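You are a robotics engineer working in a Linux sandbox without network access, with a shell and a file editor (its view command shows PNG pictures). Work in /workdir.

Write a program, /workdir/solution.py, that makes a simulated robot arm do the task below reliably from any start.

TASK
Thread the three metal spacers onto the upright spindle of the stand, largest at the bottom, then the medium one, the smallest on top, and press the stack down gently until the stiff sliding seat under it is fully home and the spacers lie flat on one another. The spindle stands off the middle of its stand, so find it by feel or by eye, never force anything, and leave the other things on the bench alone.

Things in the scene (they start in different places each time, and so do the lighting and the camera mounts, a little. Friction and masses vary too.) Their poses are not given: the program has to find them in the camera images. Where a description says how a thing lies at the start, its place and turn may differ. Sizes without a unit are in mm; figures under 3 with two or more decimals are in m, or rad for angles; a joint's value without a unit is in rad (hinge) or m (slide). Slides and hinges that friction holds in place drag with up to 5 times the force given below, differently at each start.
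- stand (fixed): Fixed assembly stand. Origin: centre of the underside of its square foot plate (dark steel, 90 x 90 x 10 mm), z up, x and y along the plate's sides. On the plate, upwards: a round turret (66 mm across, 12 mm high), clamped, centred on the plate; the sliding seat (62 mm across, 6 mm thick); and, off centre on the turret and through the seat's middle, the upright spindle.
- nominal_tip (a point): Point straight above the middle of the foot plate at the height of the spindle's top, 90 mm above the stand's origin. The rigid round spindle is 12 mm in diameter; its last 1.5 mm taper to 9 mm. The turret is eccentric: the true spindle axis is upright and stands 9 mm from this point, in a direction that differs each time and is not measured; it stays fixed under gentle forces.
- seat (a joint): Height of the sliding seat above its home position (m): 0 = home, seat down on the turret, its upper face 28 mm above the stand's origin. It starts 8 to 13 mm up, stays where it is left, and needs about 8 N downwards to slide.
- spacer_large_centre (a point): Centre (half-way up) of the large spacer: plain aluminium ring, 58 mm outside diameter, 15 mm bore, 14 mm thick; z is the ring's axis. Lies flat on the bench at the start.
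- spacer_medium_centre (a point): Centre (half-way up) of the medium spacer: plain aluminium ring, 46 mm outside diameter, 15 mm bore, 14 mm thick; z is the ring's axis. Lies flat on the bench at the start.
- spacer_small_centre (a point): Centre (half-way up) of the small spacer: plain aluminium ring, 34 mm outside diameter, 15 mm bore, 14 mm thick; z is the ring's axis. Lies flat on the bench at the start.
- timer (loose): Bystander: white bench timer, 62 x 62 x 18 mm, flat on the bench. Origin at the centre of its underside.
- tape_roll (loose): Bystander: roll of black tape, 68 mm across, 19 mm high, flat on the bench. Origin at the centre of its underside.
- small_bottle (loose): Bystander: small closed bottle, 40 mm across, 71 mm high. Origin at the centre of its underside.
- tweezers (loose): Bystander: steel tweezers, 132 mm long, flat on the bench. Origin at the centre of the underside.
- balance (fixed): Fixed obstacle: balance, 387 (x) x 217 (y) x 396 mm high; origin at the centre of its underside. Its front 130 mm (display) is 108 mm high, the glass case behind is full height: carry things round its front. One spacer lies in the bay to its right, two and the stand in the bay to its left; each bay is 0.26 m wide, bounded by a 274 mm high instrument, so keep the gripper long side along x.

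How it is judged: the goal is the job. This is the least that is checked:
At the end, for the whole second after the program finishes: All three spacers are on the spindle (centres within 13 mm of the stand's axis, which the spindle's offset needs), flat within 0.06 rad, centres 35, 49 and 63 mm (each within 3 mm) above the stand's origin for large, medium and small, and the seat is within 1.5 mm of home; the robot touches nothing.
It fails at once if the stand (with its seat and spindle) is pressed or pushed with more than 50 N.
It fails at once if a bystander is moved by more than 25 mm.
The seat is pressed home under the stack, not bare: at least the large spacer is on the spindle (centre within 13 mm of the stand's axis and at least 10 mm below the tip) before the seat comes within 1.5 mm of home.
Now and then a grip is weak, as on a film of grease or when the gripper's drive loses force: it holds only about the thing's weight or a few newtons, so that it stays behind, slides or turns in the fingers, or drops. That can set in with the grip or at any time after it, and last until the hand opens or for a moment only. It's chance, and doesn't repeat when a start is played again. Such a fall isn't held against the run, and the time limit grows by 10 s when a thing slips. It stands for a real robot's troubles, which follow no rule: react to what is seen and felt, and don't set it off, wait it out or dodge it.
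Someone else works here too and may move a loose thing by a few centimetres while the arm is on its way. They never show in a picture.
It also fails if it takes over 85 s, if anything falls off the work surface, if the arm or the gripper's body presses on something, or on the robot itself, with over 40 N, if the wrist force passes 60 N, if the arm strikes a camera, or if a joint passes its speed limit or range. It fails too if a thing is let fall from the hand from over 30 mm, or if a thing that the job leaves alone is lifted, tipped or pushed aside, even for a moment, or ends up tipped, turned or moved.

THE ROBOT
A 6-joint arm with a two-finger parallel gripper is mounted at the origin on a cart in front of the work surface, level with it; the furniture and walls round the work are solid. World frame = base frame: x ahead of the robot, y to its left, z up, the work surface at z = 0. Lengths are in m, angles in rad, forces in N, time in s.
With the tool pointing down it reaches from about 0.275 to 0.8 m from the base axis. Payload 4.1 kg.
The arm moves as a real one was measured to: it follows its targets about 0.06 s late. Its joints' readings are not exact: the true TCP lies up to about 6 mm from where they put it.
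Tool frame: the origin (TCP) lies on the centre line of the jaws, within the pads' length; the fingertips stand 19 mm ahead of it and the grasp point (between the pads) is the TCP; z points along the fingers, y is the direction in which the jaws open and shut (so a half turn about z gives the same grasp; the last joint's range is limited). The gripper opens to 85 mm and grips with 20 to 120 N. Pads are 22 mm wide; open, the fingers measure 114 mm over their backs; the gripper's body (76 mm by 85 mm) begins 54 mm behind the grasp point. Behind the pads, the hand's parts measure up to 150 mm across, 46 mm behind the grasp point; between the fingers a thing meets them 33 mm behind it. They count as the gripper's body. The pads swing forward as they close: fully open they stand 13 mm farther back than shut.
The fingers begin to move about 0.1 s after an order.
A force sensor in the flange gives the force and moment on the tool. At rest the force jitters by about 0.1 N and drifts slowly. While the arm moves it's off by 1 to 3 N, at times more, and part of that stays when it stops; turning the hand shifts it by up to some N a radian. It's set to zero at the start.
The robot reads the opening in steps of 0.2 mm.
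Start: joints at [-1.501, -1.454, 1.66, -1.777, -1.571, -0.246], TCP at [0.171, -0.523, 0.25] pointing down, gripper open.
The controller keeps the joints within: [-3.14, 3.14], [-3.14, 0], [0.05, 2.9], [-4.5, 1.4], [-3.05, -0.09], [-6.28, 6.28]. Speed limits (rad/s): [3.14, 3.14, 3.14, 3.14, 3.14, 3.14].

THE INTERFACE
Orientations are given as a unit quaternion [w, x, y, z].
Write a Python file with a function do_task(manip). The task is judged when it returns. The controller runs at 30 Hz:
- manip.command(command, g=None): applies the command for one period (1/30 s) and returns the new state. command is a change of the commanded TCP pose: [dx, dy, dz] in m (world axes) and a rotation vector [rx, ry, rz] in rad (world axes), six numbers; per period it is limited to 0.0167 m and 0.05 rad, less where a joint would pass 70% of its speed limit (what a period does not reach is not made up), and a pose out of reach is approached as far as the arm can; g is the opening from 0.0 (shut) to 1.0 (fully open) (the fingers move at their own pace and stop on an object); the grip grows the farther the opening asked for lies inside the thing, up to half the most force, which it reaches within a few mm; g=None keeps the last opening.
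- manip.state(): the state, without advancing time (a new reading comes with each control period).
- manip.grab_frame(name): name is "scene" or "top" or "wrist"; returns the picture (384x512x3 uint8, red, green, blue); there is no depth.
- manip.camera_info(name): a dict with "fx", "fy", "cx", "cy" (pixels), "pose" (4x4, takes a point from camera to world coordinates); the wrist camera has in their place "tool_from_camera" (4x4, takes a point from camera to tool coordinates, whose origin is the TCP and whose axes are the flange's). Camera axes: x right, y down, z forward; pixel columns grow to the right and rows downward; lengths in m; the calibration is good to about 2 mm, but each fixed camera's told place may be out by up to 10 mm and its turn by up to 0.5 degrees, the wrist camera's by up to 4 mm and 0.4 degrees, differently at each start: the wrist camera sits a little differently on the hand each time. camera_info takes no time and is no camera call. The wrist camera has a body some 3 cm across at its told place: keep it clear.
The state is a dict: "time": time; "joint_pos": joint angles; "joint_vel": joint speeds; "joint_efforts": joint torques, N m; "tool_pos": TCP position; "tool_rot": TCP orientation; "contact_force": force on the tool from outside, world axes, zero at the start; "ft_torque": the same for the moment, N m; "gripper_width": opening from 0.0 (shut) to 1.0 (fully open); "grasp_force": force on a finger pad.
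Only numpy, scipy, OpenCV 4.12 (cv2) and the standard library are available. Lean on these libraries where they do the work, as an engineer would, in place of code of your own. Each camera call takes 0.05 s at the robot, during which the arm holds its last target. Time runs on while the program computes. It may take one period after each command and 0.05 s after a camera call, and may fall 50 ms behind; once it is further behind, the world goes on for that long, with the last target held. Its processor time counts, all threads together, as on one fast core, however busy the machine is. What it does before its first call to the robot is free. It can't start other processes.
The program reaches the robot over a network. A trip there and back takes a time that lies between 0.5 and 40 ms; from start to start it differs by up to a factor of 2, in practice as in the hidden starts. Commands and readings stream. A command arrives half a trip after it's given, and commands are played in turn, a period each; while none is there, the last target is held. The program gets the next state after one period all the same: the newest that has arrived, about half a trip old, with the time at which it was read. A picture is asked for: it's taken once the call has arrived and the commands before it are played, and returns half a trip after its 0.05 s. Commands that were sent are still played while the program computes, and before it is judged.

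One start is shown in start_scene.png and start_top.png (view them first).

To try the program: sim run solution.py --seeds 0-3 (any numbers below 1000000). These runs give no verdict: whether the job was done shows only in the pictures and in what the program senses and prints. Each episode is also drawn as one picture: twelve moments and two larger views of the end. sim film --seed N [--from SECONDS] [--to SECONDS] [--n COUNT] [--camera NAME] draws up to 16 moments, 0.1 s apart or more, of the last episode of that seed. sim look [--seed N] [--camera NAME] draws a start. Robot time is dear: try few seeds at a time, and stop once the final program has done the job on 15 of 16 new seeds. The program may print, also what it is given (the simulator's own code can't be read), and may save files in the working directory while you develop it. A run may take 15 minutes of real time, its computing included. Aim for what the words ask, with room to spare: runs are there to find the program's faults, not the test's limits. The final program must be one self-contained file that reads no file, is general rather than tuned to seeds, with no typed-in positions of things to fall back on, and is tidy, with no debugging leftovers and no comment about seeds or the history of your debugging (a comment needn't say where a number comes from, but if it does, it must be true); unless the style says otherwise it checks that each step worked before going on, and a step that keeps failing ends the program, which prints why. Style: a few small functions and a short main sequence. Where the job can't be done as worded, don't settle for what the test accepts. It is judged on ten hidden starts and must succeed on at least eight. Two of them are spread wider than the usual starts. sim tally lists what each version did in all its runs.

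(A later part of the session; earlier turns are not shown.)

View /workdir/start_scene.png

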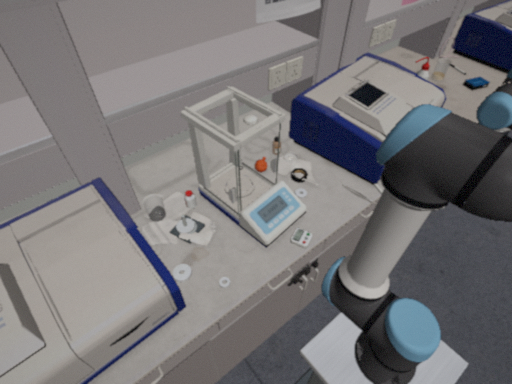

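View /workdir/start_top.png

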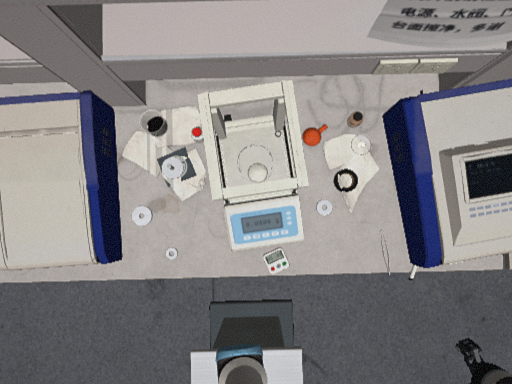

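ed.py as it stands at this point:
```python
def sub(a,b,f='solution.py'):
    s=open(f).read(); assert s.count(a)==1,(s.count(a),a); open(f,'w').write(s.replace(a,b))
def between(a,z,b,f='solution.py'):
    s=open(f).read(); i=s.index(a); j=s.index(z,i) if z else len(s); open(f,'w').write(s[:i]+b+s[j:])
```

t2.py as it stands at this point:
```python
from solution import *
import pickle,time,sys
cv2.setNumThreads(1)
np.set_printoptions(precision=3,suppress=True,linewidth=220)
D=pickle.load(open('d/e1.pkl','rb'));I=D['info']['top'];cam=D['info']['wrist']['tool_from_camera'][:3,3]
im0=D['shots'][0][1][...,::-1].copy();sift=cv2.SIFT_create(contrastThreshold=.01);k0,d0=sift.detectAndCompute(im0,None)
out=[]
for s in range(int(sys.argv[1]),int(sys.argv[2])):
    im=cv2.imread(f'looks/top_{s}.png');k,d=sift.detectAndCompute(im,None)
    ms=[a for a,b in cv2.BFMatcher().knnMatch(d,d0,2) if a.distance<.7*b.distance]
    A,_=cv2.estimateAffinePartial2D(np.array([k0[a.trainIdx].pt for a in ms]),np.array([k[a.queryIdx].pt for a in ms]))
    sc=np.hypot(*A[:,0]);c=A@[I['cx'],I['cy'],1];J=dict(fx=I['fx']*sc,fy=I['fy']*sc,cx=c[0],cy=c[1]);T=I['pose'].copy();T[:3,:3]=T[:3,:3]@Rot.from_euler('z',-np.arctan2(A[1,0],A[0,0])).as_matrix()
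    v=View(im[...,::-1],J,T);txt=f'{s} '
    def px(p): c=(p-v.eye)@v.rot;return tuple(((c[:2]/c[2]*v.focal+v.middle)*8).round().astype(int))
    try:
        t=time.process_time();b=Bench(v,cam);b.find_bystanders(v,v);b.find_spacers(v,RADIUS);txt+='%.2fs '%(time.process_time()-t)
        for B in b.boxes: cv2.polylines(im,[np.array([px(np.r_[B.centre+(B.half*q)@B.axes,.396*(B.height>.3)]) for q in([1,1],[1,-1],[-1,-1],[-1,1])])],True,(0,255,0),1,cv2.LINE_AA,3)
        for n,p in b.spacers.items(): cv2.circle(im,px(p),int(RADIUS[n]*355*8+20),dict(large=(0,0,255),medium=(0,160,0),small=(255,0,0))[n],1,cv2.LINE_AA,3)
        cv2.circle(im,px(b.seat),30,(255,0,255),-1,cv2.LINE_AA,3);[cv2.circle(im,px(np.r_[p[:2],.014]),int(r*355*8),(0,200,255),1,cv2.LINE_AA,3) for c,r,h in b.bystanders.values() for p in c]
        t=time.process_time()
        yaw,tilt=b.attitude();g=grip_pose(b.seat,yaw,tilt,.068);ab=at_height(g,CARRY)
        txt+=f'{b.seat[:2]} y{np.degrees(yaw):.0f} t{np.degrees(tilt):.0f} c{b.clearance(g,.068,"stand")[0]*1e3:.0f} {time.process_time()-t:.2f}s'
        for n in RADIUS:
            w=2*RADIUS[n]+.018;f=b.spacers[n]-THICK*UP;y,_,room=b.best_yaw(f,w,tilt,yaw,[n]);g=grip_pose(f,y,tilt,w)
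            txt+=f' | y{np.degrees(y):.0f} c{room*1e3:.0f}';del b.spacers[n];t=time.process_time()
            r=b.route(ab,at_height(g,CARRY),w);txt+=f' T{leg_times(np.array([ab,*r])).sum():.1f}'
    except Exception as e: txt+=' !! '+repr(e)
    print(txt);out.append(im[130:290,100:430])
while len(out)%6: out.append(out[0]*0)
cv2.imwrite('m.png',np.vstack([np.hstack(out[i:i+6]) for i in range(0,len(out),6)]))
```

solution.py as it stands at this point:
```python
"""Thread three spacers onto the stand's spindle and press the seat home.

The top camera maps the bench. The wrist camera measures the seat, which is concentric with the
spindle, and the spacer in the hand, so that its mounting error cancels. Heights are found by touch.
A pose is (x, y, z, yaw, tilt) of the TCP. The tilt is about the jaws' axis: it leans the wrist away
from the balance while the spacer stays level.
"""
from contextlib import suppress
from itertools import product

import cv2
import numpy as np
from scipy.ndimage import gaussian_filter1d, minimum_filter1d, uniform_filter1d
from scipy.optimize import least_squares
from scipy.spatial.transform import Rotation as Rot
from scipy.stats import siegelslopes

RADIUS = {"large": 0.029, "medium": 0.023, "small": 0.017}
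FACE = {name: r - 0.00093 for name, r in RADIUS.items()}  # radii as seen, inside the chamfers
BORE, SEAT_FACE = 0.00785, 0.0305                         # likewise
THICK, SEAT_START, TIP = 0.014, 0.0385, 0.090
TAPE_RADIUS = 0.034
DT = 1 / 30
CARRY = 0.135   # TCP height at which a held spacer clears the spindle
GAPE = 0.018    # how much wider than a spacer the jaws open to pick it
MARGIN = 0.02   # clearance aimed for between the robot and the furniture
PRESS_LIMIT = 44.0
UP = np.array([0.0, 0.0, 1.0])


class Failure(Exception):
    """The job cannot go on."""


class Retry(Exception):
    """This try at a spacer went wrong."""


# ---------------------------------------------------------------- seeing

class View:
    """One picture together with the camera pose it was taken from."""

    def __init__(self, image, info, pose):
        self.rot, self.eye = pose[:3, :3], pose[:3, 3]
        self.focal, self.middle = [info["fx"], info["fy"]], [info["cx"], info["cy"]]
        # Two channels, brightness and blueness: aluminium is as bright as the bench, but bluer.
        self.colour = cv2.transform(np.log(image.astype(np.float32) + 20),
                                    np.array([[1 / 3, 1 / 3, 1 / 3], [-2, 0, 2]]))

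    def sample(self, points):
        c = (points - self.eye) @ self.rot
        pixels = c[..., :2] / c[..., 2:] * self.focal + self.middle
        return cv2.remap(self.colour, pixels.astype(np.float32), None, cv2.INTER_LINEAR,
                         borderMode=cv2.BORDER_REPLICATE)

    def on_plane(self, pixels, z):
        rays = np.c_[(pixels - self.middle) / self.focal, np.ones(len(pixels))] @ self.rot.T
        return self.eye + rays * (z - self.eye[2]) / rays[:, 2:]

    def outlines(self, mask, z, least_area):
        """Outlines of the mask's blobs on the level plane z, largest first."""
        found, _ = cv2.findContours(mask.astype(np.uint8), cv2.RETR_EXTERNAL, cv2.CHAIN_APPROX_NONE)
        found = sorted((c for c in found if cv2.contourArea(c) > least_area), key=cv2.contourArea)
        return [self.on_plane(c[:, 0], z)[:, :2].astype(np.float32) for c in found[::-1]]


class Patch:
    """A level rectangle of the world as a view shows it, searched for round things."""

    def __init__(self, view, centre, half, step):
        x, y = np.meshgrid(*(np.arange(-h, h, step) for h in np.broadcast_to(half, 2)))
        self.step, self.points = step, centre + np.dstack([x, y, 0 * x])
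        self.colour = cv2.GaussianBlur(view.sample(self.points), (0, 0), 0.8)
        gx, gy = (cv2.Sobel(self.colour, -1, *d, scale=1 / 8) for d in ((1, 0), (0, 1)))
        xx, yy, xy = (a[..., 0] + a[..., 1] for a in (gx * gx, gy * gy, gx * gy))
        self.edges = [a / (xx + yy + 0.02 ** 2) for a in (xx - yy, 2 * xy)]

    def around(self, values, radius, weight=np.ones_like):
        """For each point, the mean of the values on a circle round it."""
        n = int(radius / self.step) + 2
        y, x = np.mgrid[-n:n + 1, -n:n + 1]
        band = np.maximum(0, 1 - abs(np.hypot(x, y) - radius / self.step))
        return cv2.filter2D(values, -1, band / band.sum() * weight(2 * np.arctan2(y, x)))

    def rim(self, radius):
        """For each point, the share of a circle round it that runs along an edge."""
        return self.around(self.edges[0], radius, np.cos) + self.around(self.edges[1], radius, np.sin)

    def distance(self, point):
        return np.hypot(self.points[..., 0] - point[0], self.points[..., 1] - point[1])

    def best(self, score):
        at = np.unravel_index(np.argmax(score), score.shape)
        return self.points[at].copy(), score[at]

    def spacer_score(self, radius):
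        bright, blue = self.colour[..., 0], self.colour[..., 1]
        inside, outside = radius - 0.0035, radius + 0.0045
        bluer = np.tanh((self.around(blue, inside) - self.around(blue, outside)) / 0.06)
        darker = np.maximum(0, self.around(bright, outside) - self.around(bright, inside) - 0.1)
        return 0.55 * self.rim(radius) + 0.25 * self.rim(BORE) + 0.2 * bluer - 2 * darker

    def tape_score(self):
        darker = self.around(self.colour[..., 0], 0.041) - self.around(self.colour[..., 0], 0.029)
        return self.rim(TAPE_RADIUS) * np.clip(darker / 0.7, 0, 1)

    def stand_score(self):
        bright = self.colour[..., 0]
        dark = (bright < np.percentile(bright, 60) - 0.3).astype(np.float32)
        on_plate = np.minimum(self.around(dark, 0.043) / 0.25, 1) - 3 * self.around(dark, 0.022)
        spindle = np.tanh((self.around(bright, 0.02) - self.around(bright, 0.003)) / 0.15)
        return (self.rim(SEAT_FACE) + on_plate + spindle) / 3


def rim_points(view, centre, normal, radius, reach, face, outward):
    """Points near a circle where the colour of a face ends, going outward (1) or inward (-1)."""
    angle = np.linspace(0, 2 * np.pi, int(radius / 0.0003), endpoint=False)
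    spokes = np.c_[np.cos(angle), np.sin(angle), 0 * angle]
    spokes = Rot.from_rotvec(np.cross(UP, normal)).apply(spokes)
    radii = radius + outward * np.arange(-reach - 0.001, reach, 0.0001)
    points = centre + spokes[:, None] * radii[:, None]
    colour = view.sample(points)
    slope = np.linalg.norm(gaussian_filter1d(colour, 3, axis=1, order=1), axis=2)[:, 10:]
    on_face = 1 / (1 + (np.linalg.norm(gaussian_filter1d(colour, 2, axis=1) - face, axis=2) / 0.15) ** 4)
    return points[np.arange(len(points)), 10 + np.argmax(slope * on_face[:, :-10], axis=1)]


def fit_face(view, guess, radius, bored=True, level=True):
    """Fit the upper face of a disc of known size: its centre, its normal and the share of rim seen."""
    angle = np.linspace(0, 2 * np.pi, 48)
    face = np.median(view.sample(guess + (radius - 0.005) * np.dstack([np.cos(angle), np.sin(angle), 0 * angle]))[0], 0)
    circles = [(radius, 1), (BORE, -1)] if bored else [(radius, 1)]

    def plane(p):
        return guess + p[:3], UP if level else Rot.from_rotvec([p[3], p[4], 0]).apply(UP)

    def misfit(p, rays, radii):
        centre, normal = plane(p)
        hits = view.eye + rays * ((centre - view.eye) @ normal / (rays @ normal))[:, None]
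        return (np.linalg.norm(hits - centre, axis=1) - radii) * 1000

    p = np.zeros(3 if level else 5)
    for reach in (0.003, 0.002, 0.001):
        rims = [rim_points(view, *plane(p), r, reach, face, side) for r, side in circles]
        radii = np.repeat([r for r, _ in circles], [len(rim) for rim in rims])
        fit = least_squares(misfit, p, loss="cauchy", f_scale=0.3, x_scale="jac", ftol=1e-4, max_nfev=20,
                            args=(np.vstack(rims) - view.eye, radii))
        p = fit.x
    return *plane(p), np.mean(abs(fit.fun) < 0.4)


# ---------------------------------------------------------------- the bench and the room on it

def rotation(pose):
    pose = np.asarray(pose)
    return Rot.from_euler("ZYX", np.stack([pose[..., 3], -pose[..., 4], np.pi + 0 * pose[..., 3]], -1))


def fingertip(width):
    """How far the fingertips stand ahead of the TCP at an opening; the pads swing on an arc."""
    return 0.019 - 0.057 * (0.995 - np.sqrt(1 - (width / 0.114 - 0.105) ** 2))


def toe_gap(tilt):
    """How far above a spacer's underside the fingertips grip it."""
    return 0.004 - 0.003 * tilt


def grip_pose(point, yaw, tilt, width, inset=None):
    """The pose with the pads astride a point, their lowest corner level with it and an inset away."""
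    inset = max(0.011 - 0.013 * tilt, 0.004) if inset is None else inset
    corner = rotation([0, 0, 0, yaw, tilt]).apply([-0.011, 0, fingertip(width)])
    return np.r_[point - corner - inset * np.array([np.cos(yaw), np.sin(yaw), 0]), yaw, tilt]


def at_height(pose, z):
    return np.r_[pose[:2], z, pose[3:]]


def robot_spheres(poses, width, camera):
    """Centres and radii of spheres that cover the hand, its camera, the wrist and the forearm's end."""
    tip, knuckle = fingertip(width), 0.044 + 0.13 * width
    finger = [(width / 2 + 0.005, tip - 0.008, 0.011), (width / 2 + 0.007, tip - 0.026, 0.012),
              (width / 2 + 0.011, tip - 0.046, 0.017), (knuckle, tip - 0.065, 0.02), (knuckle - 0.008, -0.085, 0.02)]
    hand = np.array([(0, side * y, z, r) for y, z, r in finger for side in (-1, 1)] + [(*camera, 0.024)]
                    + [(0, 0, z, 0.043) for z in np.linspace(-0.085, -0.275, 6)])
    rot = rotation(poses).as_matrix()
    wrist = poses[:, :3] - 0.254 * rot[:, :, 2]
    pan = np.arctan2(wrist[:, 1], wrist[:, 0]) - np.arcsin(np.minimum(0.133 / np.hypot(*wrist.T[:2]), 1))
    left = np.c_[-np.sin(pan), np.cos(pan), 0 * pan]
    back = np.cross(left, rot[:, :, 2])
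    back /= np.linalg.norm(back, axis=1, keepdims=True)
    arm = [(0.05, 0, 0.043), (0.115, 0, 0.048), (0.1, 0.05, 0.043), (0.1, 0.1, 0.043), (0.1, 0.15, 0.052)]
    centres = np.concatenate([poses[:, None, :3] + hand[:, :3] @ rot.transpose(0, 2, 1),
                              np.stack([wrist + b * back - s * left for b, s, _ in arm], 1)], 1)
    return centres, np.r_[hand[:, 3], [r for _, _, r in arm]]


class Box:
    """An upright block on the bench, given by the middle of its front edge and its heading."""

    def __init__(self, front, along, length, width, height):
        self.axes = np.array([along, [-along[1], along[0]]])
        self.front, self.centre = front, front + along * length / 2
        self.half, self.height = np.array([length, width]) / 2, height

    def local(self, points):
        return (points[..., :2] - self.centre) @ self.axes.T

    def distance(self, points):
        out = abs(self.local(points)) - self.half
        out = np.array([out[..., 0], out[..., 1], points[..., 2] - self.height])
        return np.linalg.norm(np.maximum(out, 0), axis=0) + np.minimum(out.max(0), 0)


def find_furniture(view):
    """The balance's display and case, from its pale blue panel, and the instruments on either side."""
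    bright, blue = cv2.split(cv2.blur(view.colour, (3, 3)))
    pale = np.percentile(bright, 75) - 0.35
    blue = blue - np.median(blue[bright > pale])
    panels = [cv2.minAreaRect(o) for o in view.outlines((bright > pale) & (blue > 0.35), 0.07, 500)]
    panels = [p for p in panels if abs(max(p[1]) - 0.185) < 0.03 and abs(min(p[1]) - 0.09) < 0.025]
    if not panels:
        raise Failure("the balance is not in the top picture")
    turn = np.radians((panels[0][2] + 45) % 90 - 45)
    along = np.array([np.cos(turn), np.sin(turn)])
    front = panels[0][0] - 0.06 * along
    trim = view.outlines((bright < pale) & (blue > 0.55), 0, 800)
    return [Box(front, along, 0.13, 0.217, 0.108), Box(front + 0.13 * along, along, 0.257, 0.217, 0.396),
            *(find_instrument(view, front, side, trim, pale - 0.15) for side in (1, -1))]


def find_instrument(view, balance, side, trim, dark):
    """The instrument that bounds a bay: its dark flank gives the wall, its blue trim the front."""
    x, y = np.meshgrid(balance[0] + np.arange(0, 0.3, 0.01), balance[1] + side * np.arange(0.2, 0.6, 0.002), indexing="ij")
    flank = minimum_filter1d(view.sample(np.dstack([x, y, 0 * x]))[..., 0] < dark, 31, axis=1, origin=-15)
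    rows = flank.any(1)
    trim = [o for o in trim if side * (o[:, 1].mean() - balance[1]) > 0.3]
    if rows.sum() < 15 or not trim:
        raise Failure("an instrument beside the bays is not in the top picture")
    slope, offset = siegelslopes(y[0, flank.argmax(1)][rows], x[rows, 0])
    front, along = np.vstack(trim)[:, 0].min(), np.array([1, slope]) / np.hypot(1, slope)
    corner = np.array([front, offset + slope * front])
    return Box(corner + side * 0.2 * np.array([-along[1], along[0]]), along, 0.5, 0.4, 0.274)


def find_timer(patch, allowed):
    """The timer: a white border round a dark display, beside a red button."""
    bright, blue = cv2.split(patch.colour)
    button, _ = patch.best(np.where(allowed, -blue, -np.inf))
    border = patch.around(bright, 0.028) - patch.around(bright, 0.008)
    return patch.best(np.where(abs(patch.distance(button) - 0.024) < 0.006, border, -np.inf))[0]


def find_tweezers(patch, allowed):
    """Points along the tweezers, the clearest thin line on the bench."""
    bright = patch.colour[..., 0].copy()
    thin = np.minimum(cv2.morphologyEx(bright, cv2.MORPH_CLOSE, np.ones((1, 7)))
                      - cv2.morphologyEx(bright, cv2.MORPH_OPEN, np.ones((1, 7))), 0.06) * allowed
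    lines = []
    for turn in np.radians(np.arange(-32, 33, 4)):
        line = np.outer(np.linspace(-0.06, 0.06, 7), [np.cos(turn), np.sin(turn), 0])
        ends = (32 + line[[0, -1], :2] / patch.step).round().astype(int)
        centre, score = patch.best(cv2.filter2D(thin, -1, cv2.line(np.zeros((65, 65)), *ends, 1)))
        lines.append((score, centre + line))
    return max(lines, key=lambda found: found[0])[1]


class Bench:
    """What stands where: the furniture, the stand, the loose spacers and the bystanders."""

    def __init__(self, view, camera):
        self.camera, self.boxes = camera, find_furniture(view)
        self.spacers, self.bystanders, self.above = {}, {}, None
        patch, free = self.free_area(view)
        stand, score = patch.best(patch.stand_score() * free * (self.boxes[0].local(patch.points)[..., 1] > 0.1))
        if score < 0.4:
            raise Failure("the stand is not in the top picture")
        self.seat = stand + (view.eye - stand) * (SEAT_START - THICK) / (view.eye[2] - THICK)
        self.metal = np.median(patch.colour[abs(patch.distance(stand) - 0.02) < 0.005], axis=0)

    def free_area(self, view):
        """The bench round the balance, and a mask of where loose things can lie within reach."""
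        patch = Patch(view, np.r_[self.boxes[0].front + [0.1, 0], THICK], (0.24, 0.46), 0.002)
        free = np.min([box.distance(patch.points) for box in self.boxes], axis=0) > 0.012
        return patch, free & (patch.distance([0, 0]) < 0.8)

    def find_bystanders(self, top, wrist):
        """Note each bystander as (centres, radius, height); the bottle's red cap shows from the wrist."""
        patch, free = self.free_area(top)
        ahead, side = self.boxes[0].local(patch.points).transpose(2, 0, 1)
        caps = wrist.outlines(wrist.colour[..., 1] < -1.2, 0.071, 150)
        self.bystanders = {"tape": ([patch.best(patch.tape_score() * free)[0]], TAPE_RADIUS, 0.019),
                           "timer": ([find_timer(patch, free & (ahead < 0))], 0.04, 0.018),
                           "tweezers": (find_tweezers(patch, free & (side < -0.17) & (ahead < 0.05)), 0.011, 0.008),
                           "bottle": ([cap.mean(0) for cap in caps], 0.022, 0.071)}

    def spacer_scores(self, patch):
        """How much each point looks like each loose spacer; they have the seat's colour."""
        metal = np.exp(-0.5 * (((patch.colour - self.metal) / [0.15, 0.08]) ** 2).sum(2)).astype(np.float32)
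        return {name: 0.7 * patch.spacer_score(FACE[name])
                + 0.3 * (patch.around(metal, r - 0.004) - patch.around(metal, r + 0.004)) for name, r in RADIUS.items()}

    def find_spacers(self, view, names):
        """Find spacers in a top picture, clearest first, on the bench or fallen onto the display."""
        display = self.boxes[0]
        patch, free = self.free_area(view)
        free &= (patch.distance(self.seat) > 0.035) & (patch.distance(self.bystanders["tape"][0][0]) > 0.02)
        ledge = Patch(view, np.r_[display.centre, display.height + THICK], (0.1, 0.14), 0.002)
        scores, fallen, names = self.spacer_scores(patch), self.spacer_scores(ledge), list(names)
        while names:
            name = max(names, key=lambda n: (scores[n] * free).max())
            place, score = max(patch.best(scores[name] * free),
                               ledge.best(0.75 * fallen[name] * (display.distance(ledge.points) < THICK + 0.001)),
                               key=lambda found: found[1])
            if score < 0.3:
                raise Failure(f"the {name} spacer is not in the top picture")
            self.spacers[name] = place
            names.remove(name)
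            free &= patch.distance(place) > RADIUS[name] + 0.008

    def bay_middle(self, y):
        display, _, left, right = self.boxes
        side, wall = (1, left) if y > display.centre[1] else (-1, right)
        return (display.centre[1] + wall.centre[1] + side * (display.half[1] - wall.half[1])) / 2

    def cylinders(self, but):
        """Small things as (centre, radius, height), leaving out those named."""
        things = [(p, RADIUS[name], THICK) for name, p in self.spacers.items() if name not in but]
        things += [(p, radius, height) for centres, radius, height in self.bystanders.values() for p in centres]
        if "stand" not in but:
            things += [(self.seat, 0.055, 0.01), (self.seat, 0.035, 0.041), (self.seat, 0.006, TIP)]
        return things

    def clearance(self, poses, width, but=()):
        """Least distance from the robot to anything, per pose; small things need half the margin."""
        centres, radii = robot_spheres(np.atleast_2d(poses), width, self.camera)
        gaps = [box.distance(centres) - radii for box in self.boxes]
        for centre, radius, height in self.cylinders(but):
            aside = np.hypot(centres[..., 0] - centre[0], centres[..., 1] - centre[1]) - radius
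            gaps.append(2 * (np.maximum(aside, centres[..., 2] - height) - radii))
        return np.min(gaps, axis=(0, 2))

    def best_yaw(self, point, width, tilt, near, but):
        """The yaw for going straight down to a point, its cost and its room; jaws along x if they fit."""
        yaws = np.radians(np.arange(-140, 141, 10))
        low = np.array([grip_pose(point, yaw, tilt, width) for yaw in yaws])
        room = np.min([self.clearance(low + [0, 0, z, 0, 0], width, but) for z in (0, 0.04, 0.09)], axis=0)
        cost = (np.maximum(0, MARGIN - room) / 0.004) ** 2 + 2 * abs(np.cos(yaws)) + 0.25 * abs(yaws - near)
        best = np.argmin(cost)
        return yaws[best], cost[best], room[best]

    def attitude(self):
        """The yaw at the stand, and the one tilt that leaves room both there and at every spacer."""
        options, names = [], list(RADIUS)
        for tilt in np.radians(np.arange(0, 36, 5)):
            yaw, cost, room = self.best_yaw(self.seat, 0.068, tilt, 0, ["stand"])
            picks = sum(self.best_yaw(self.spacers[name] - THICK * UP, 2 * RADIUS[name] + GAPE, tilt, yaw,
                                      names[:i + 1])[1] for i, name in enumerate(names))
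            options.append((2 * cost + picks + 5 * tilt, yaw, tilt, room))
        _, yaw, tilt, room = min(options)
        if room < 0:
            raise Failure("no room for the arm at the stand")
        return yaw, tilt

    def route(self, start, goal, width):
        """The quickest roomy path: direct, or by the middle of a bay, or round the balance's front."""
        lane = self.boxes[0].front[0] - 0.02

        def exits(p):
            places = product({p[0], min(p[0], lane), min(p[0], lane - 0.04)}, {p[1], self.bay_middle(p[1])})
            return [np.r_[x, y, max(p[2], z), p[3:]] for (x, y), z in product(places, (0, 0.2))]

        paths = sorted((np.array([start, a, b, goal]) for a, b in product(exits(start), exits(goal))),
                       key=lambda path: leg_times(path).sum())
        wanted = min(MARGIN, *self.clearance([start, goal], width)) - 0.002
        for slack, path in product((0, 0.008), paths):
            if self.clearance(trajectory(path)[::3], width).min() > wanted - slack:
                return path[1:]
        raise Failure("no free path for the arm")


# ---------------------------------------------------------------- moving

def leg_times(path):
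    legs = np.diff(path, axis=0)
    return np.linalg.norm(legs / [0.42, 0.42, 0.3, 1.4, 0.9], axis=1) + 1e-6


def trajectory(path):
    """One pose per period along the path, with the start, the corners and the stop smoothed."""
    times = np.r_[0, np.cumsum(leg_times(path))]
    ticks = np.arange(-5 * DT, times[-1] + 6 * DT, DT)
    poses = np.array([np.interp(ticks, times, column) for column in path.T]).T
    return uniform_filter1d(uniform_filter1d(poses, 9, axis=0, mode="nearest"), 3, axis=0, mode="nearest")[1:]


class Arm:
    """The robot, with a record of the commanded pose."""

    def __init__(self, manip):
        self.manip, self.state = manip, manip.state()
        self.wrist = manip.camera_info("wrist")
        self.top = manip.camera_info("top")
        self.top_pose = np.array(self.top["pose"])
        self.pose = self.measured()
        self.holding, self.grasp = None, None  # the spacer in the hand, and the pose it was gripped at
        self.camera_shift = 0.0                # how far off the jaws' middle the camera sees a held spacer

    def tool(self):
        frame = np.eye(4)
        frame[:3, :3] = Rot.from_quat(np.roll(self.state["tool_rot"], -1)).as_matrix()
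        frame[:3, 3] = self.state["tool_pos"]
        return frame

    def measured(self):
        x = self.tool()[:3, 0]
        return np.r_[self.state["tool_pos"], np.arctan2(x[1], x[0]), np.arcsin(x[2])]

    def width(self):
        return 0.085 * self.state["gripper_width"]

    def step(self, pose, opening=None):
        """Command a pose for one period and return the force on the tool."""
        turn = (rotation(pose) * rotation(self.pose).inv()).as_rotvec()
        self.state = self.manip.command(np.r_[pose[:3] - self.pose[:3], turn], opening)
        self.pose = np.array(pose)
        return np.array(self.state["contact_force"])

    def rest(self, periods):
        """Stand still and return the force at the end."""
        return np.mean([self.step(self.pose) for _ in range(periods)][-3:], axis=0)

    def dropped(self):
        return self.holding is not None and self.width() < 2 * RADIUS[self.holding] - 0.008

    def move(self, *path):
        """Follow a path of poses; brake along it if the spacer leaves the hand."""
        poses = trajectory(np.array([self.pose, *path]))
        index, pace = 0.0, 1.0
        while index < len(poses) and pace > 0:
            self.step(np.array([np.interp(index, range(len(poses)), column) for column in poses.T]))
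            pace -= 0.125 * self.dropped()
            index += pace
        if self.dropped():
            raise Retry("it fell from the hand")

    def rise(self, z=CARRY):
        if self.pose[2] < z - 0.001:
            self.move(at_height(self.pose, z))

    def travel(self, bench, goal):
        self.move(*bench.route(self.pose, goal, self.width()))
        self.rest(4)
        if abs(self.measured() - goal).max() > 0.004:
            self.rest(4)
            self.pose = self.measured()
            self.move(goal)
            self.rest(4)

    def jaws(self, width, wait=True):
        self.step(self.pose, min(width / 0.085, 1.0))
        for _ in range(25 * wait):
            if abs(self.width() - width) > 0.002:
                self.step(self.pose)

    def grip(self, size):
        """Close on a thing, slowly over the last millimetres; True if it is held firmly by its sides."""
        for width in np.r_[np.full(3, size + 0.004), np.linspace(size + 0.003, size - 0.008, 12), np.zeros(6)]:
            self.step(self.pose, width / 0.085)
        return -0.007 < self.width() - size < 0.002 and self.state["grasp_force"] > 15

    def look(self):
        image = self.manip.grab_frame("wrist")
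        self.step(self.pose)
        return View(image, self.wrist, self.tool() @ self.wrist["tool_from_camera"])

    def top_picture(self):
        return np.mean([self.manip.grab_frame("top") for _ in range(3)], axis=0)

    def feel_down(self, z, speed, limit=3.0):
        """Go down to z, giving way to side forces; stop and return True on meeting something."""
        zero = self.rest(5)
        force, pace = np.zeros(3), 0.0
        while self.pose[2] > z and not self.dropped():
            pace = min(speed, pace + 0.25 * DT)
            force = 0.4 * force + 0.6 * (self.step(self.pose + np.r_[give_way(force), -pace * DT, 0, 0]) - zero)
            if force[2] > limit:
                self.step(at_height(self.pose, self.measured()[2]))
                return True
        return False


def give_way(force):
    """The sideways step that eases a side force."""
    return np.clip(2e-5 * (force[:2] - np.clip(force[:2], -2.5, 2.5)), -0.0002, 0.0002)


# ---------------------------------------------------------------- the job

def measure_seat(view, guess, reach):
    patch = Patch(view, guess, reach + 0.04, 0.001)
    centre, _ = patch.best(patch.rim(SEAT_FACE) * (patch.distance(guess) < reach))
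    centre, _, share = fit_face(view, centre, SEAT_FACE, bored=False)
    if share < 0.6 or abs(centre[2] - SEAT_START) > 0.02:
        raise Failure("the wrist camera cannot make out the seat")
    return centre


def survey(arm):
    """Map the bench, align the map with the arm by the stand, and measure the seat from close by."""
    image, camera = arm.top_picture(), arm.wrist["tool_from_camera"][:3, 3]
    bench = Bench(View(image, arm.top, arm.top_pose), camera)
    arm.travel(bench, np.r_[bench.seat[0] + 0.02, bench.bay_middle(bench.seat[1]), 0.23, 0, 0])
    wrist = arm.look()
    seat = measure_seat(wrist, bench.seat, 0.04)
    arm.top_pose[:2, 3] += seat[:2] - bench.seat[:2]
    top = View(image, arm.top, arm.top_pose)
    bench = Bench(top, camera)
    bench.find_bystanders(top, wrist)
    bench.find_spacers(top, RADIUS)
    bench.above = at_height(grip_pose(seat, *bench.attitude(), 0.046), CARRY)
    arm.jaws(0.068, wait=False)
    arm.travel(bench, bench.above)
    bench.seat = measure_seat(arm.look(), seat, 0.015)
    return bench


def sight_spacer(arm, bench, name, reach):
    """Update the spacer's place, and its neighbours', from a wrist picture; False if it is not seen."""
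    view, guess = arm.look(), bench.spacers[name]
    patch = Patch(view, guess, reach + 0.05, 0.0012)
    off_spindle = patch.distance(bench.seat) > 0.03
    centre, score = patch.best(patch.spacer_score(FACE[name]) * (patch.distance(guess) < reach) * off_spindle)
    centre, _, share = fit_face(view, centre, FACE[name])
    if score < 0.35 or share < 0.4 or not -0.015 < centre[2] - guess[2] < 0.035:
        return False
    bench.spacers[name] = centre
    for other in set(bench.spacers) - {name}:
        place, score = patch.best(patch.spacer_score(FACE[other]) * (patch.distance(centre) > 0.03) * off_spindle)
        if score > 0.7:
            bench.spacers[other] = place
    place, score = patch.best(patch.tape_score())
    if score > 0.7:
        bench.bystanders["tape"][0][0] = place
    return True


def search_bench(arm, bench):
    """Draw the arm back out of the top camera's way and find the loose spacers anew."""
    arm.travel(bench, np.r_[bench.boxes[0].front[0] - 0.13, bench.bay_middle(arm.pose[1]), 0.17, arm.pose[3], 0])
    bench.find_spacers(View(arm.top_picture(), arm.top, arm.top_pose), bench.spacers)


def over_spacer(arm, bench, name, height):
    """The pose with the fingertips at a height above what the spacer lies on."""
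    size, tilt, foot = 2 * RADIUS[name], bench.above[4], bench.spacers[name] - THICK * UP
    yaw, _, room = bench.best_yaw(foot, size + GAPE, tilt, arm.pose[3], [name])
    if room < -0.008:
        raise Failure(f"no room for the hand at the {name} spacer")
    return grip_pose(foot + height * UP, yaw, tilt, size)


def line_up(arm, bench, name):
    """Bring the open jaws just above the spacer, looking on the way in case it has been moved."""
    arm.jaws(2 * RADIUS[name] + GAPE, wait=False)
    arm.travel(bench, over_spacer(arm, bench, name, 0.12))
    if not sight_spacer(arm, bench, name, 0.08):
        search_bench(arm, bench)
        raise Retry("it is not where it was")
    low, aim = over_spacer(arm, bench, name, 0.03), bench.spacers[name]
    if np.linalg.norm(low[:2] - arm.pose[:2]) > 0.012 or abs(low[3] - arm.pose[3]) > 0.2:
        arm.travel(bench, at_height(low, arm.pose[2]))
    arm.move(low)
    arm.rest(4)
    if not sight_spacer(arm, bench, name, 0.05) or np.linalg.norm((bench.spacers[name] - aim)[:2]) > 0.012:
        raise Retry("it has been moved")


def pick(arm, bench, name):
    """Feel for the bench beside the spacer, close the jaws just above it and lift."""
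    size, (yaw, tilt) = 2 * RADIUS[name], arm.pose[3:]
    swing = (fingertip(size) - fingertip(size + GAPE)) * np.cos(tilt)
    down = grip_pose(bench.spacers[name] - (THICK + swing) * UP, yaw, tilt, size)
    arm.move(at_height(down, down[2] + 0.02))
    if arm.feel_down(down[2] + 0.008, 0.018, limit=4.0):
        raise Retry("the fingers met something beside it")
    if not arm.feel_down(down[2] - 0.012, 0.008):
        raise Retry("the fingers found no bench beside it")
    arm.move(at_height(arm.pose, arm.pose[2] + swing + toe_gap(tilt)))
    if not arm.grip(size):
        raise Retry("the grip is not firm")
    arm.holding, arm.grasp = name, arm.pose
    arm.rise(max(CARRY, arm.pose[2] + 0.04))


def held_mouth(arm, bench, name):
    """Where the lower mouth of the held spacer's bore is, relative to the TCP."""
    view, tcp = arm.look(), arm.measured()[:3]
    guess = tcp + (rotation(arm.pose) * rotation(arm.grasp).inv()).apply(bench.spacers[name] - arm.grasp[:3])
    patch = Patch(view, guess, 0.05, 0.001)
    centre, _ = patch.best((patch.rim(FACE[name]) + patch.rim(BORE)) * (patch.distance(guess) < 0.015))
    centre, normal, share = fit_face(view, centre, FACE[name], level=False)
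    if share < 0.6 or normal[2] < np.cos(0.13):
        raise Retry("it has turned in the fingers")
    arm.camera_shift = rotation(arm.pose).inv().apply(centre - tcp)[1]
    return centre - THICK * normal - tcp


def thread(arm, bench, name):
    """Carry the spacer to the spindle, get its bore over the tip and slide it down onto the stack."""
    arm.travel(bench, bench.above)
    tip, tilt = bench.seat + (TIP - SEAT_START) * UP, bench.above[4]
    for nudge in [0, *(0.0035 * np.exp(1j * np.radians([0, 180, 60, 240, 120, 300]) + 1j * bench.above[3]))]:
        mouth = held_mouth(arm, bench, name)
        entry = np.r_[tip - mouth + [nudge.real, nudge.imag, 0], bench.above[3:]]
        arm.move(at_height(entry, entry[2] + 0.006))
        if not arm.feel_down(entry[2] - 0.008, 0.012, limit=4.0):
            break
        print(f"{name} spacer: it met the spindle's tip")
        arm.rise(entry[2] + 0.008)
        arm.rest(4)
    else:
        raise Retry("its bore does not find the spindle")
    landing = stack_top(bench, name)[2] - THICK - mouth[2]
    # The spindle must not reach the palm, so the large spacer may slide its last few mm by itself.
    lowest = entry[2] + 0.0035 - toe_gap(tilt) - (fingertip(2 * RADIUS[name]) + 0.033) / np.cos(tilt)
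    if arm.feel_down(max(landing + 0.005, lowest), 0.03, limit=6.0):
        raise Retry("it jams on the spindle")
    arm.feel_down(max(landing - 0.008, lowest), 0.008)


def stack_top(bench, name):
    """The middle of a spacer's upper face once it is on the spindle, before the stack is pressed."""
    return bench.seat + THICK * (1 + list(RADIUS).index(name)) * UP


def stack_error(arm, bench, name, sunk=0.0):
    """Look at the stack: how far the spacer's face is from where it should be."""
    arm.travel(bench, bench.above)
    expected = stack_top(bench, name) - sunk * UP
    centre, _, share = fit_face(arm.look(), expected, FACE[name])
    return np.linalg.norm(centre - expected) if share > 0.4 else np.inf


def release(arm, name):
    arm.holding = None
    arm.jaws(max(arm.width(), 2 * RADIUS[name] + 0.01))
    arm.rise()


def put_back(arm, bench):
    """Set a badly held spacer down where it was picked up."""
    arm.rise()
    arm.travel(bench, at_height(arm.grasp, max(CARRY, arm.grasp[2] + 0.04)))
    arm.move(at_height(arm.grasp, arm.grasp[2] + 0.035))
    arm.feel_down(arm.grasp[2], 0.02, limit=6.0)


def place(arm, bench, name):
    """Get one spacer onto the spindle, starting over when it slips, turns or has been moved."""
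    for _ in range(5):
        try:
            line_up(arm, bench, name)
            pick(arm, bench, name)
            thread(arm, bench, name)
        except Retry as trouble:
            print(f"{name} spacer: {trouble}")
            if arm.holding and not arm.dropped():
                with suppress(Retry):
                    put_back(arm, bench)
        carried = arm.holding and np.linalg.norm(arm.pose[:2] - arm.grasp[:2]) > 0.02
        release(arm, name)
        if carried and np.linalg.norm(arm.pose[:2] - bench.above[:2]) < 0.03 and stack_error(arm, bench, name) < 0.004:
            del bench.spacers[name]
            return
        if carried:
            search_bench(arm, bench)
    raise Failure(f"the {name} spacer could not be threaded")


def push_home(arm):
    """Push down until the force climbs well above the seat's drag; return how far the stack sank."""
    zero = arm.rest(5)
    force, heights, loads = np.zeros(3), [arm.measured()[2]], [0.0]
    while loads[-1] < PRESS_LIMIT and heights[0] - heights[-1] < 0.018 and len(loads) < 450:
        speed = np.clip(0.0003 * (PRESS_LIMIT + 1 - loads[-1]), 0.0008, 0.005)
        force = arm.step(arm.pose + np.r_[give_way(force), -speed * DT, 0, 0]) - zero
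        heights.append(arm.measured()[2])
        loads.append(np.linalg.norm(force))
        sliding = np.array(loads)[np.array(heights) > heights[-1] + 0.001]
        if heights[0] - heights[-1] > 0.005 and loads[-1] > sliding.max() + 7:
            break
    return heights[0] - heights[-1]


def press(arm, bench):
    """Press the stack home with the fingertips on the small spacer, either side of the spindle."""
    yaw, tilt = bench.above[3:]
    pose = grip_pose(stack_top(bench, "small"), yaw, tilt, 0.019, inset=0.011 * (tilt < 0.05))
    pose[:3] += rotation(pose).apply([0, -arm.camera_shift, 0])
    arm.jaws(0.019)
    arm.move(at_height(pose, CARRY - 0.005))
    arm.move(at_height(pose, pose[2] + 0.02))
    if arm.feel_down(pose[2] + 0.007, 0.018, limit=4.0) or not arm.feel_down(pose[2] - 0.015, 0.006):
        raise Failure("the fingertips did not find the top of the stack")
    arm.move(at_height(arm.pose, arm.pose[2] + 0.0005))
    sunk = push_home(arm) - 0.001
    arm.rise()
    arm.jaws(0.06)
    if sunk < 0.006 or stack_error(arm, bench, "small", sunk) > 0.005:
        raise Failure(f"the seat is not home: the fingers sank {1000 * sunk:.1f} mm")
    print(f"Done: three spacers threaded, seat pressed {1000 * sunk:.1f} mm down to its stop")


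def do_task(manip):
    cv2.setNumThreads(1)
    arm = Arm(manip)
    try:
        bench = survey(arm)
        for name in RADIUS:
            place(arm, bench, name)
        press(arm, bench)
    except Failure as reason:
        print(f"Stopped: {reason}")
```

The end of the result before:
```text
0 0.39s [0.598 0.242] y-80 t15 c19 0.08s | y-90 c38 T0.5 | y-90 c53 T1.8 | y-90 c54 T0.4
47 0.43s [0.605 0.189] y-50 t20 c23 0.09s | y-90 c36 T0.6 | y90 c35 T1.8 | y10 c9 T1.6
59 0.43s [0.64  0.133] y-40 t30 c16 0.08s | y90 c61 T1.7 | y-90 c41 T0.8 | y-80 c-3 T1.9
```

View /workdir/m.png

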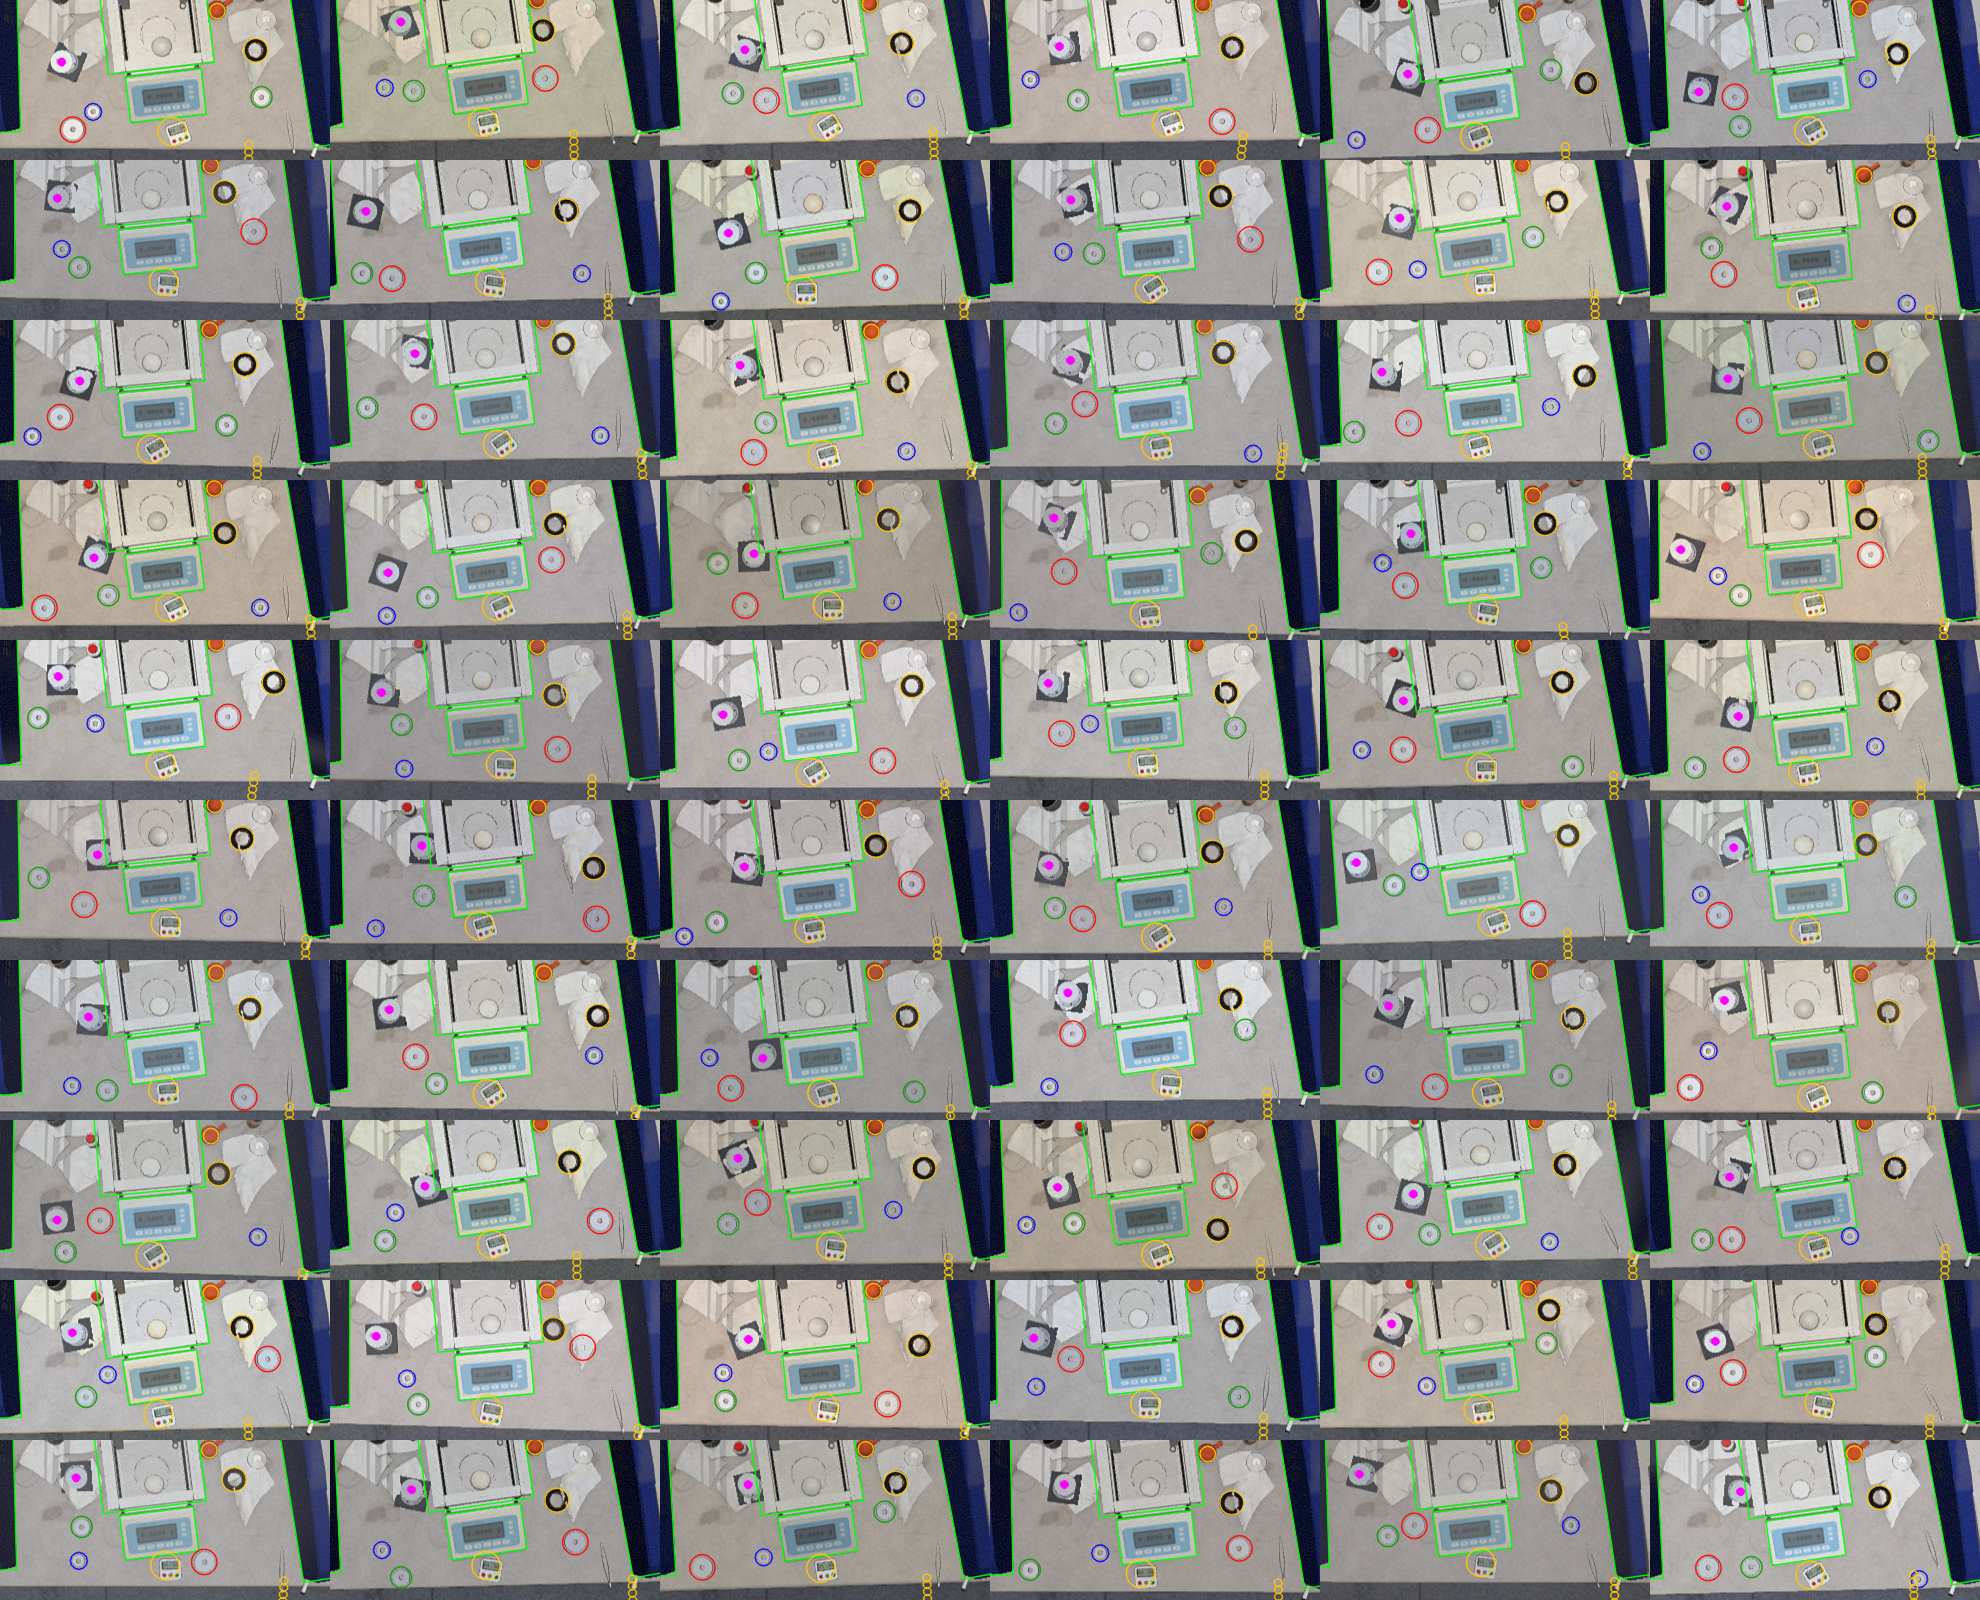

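```bash
cd /workdir; python3 - <<'E'
from ed import *
between("def find_timer","    lines = []",'''def fine_detail(patch, shape):
    """The strength of marks narrower than the given shape, on pale ground."""
    bright = patch.colour[..., 0].copy()
    closed, opened = (cv2.morphologyEx(bright, op, np.ones(shape)) for op in (cv2.MORPH_CLOSE, cv2.MORPH_OPEN))
    return np.clip(closed - opened - 0.01, 0, 0.06) * (closed > np.percentile(bright, 60) - 0.3)


def find_timer(patch, allowed):
    """The middle of the timer, the busiest square beside a red button."""
    button, _ = patch.best(np.where(allowed, -patch.colour[..., 1], -np.inf))
    busy = cv2.GaussianBlur(cv2.blur(fine_detail(patch, (9, 9)) * allowed, (27, 27)), (0, 0), 3)
    return patch.best(busy * (patch.distance(button) < 0.035))[0]


def find_tweezers(patch, allowed):
    """Points along the tweezers, the clearest thin line on the bench."""
    thin = fine_detail(patch, (7, 1)) * allowed
''')
sub("im[130:290,100:430]","im[200:290,215:415]","t2.py")
sub("cv2.imwrite('m.png',np.vstack([np.hstack(out[i:i+6]) for i in range(0,len(out),6)]))","cv2.imwrite('m.png',cv2.resize(np.vstack([np.hstack(out[i:i+6]) for i in range(0,len(out),6)]),None,fx=1.2,fy=1.2))","t2.py")
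E
OMP_NUM_THREADS=1 python3 t2.py 0 60 | grep -E '!!|c-|c[0-9] |c1[0-4] |^0 '; cat solution.py tail.py > dev.py; sim run dev.py --seeds 1;  sim run dev.py --seeds 5
```

View /workdir/m.png

```text
0 0.37s [0.598 0.242] y-80 t15 c19 0.08s | y-90 c38 T0.5 | y-90 c53 T1.8 | y-90 c54 T0.4
47 0.37s [0.605 0.189] y-50 t20 c23 0.08s | y-90 c36 T0.6 | y90 c35 T1.8 | y10 c9 T1.6
seed 1: ran (25.85 s, 0.7 s of it while the program computed)
  peaks (forces smoothed over 0.04 s; joint_speed as a share of its limit): {'wrist_N': 11.63, 'joint_speed': 0.64}
  printed:
    3.6-3.6 fit_face [0.693  0.1837 0.042 ] [0. 0. 1.] 0.9604 
    3.6-3.6 attitude 0.3491 0.5236 
    6.2-6.2 fit_face [0.6927 0.1826 0.04  ] [0. 0. 1.] 0.9901 
    8.9-8.9 fit_face [ 0.5303 -0.2234  0.015 ] [0. 0. 1.] 0.958 
    9.7-9.7 fit_face [ 0.5302 -0.2235  0.0154] [0. 0. 1.] 0.9832 
    10.1-11.0 feel_down False [ 0.5302 -0.2254  0.0229]
    11.0-12.5 feel_down True [ 0.5302 -0.2254  0.013 ]
    17.1-17.1 fit_face [0.6921 0.1846 0.1306] [0.0087 0.0119 0.9999] 0.9328 
    17.5-18.8 feel_down False [0.6908 0.1808 0.1014]
    18.8-20.3 feel_down False [0.6908 0.1808 0.0627]
    20.3-21.2 feel_down True [0.6908 0.1808 0.0582]
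    22.6-22.6 fit_face [0.6932 0.1815 0.061 ] [0. 0. 1.] 0.7143 
    22.0-22.6 stack_error 0.007093803010209557 
    Stopped: no room for the hand at the large spacer
    log 1
seed 1 drawn, picture: /workdir/pics/film_4_1.png
1 run
seed 5: ran (53.36 s, 0.62 s of it while the program computed)
  peaks (forces smoothed over 0.04 s; joint_speed as a share of its limit): {'wrist_N': 18.3, 'joint_speed': 0.45}
  printed:
    3.2-3.2 fit_face [0.5196 0.2567 0.0392] [0. 0. 1.] 0.9406 
    3.2-3.2 attitude -1.5708 0.0 
    5.4-5.4 fit_face [0.5143 0.2565 0.0388] [0. 0. 1.] 0.9307 
    6.3-6.3 fit_face [0.4971 0.1576 0.0156] [0. 0. 1.] 0.9916 
    7.2-7.2 fit_face [0.4977 0.1578 0.0146] [0. 0. 1.] 1.0 
    7.6-8.5 feel_down False [0.4977 0.1578 0.0179]
    8.5-9.7 feel_down True [0.4977 0.1578 0.0099]
    12.4-12.4 fit_face [0.5171 0.257  0.1295] [ 0.007  -0.0102  0.9999] 0.9076 
    12.8-14.2 feel_down False [0.5168 0.2561 0.1014]
    14.2-15.7 feel_down False [0.5168 0.2561 0.0628]
    15.7-16.0 feel_down False [0.5168 0.2561 0.0617]
    17.4-17.4 fit_face [0.5137 0.2559 0.0535] [0. 0. 1.] 0.9328 
    16.8-17.4 stack_error 0.0010963135855589841 
    18.4-18.4 fit_face [0.413  0.141  0.0156] [0. 0. 1.] 0.9899 
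    19.3-19.3 fit_face [0.4136 0.1411 0.0148] [0. 0. 1.] 1.0 
    19.7-20.5 feel_down False [0.4136 0.1411 0.0215]
    20.5-21.8 feel_down True [0.4136 0.1411 0.0133]
    24.6-24.6 fit_face [0.5171 0.2574 0.1273] [ 0.0121 -0.0125  0.9998] 0.899 
    25.0-26.4 feel_down False [0.5169 0.2556 0.1036]
    26.4-27.4 feel_down False [0.5169 0.2556 0.0789]
    27.4-28.3 feel_down True [0.5169 0.2556 0.0735]
    29.7-29.7 fit_face [0.5138 0.2557 0.0681] [0. 0. 1.] 0.8081 
    29.1-29.7 stack_error 0.0016446500525631375 
    32.0-32.0 fit_face [ 0.5451 -0.2266  0.0168] [0. 0. 1.] 0.9747 
    32.8-32.8 fit_face [ 0.5456 -0.2268  0.0156] [0. 0. 1.] 0.9747 
    33.2-34.1 feel_down False [ 0.5456 -0.2268  0.025 ]
    34.1-35.5 feel_down True [ 0.5456 -0.2268  0.0163]
    39.5-39.5 fit_face [0.5172 0.2583 0.1251] [ 0.0051 -0.0346  0.9994] 0.8734 
    39.9-41.3 feel_down False [0.5167 0.2544 0.1058]
    41.3-41.8 feel_down False [0.5167 0.2544 0.0951]
    41.8-42.9 feel_down True [0.5167 0.2544 0.0889]
    44.2-44.2 fit_face [0.514  0.2549 0.0821] [0. 0. 1.] 0.8481 
    43.6-44.2 stack_error 0.0020245820462065404 
    45.2-46.2 feel_down False [0.5166 0.2565 0.1065]
    46.2-47.6 feel_down True [0.5166 0.2565 0.0998]
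    47.9-50.5 push_home 0.010539392523675653 
    52.0-52.0 fit_face [0.5143 0.2549 0.0726] [0. 0. 1.] 0.8481 
    51.4-52.0 stack_error 0.0021261439257145537 
    Done: three spacers threaded, seat pressed 9.5 mm down to its stop
    log 2
seed 5 drawn, picture: /workdir/pics/film_5_5.png
1 run
```

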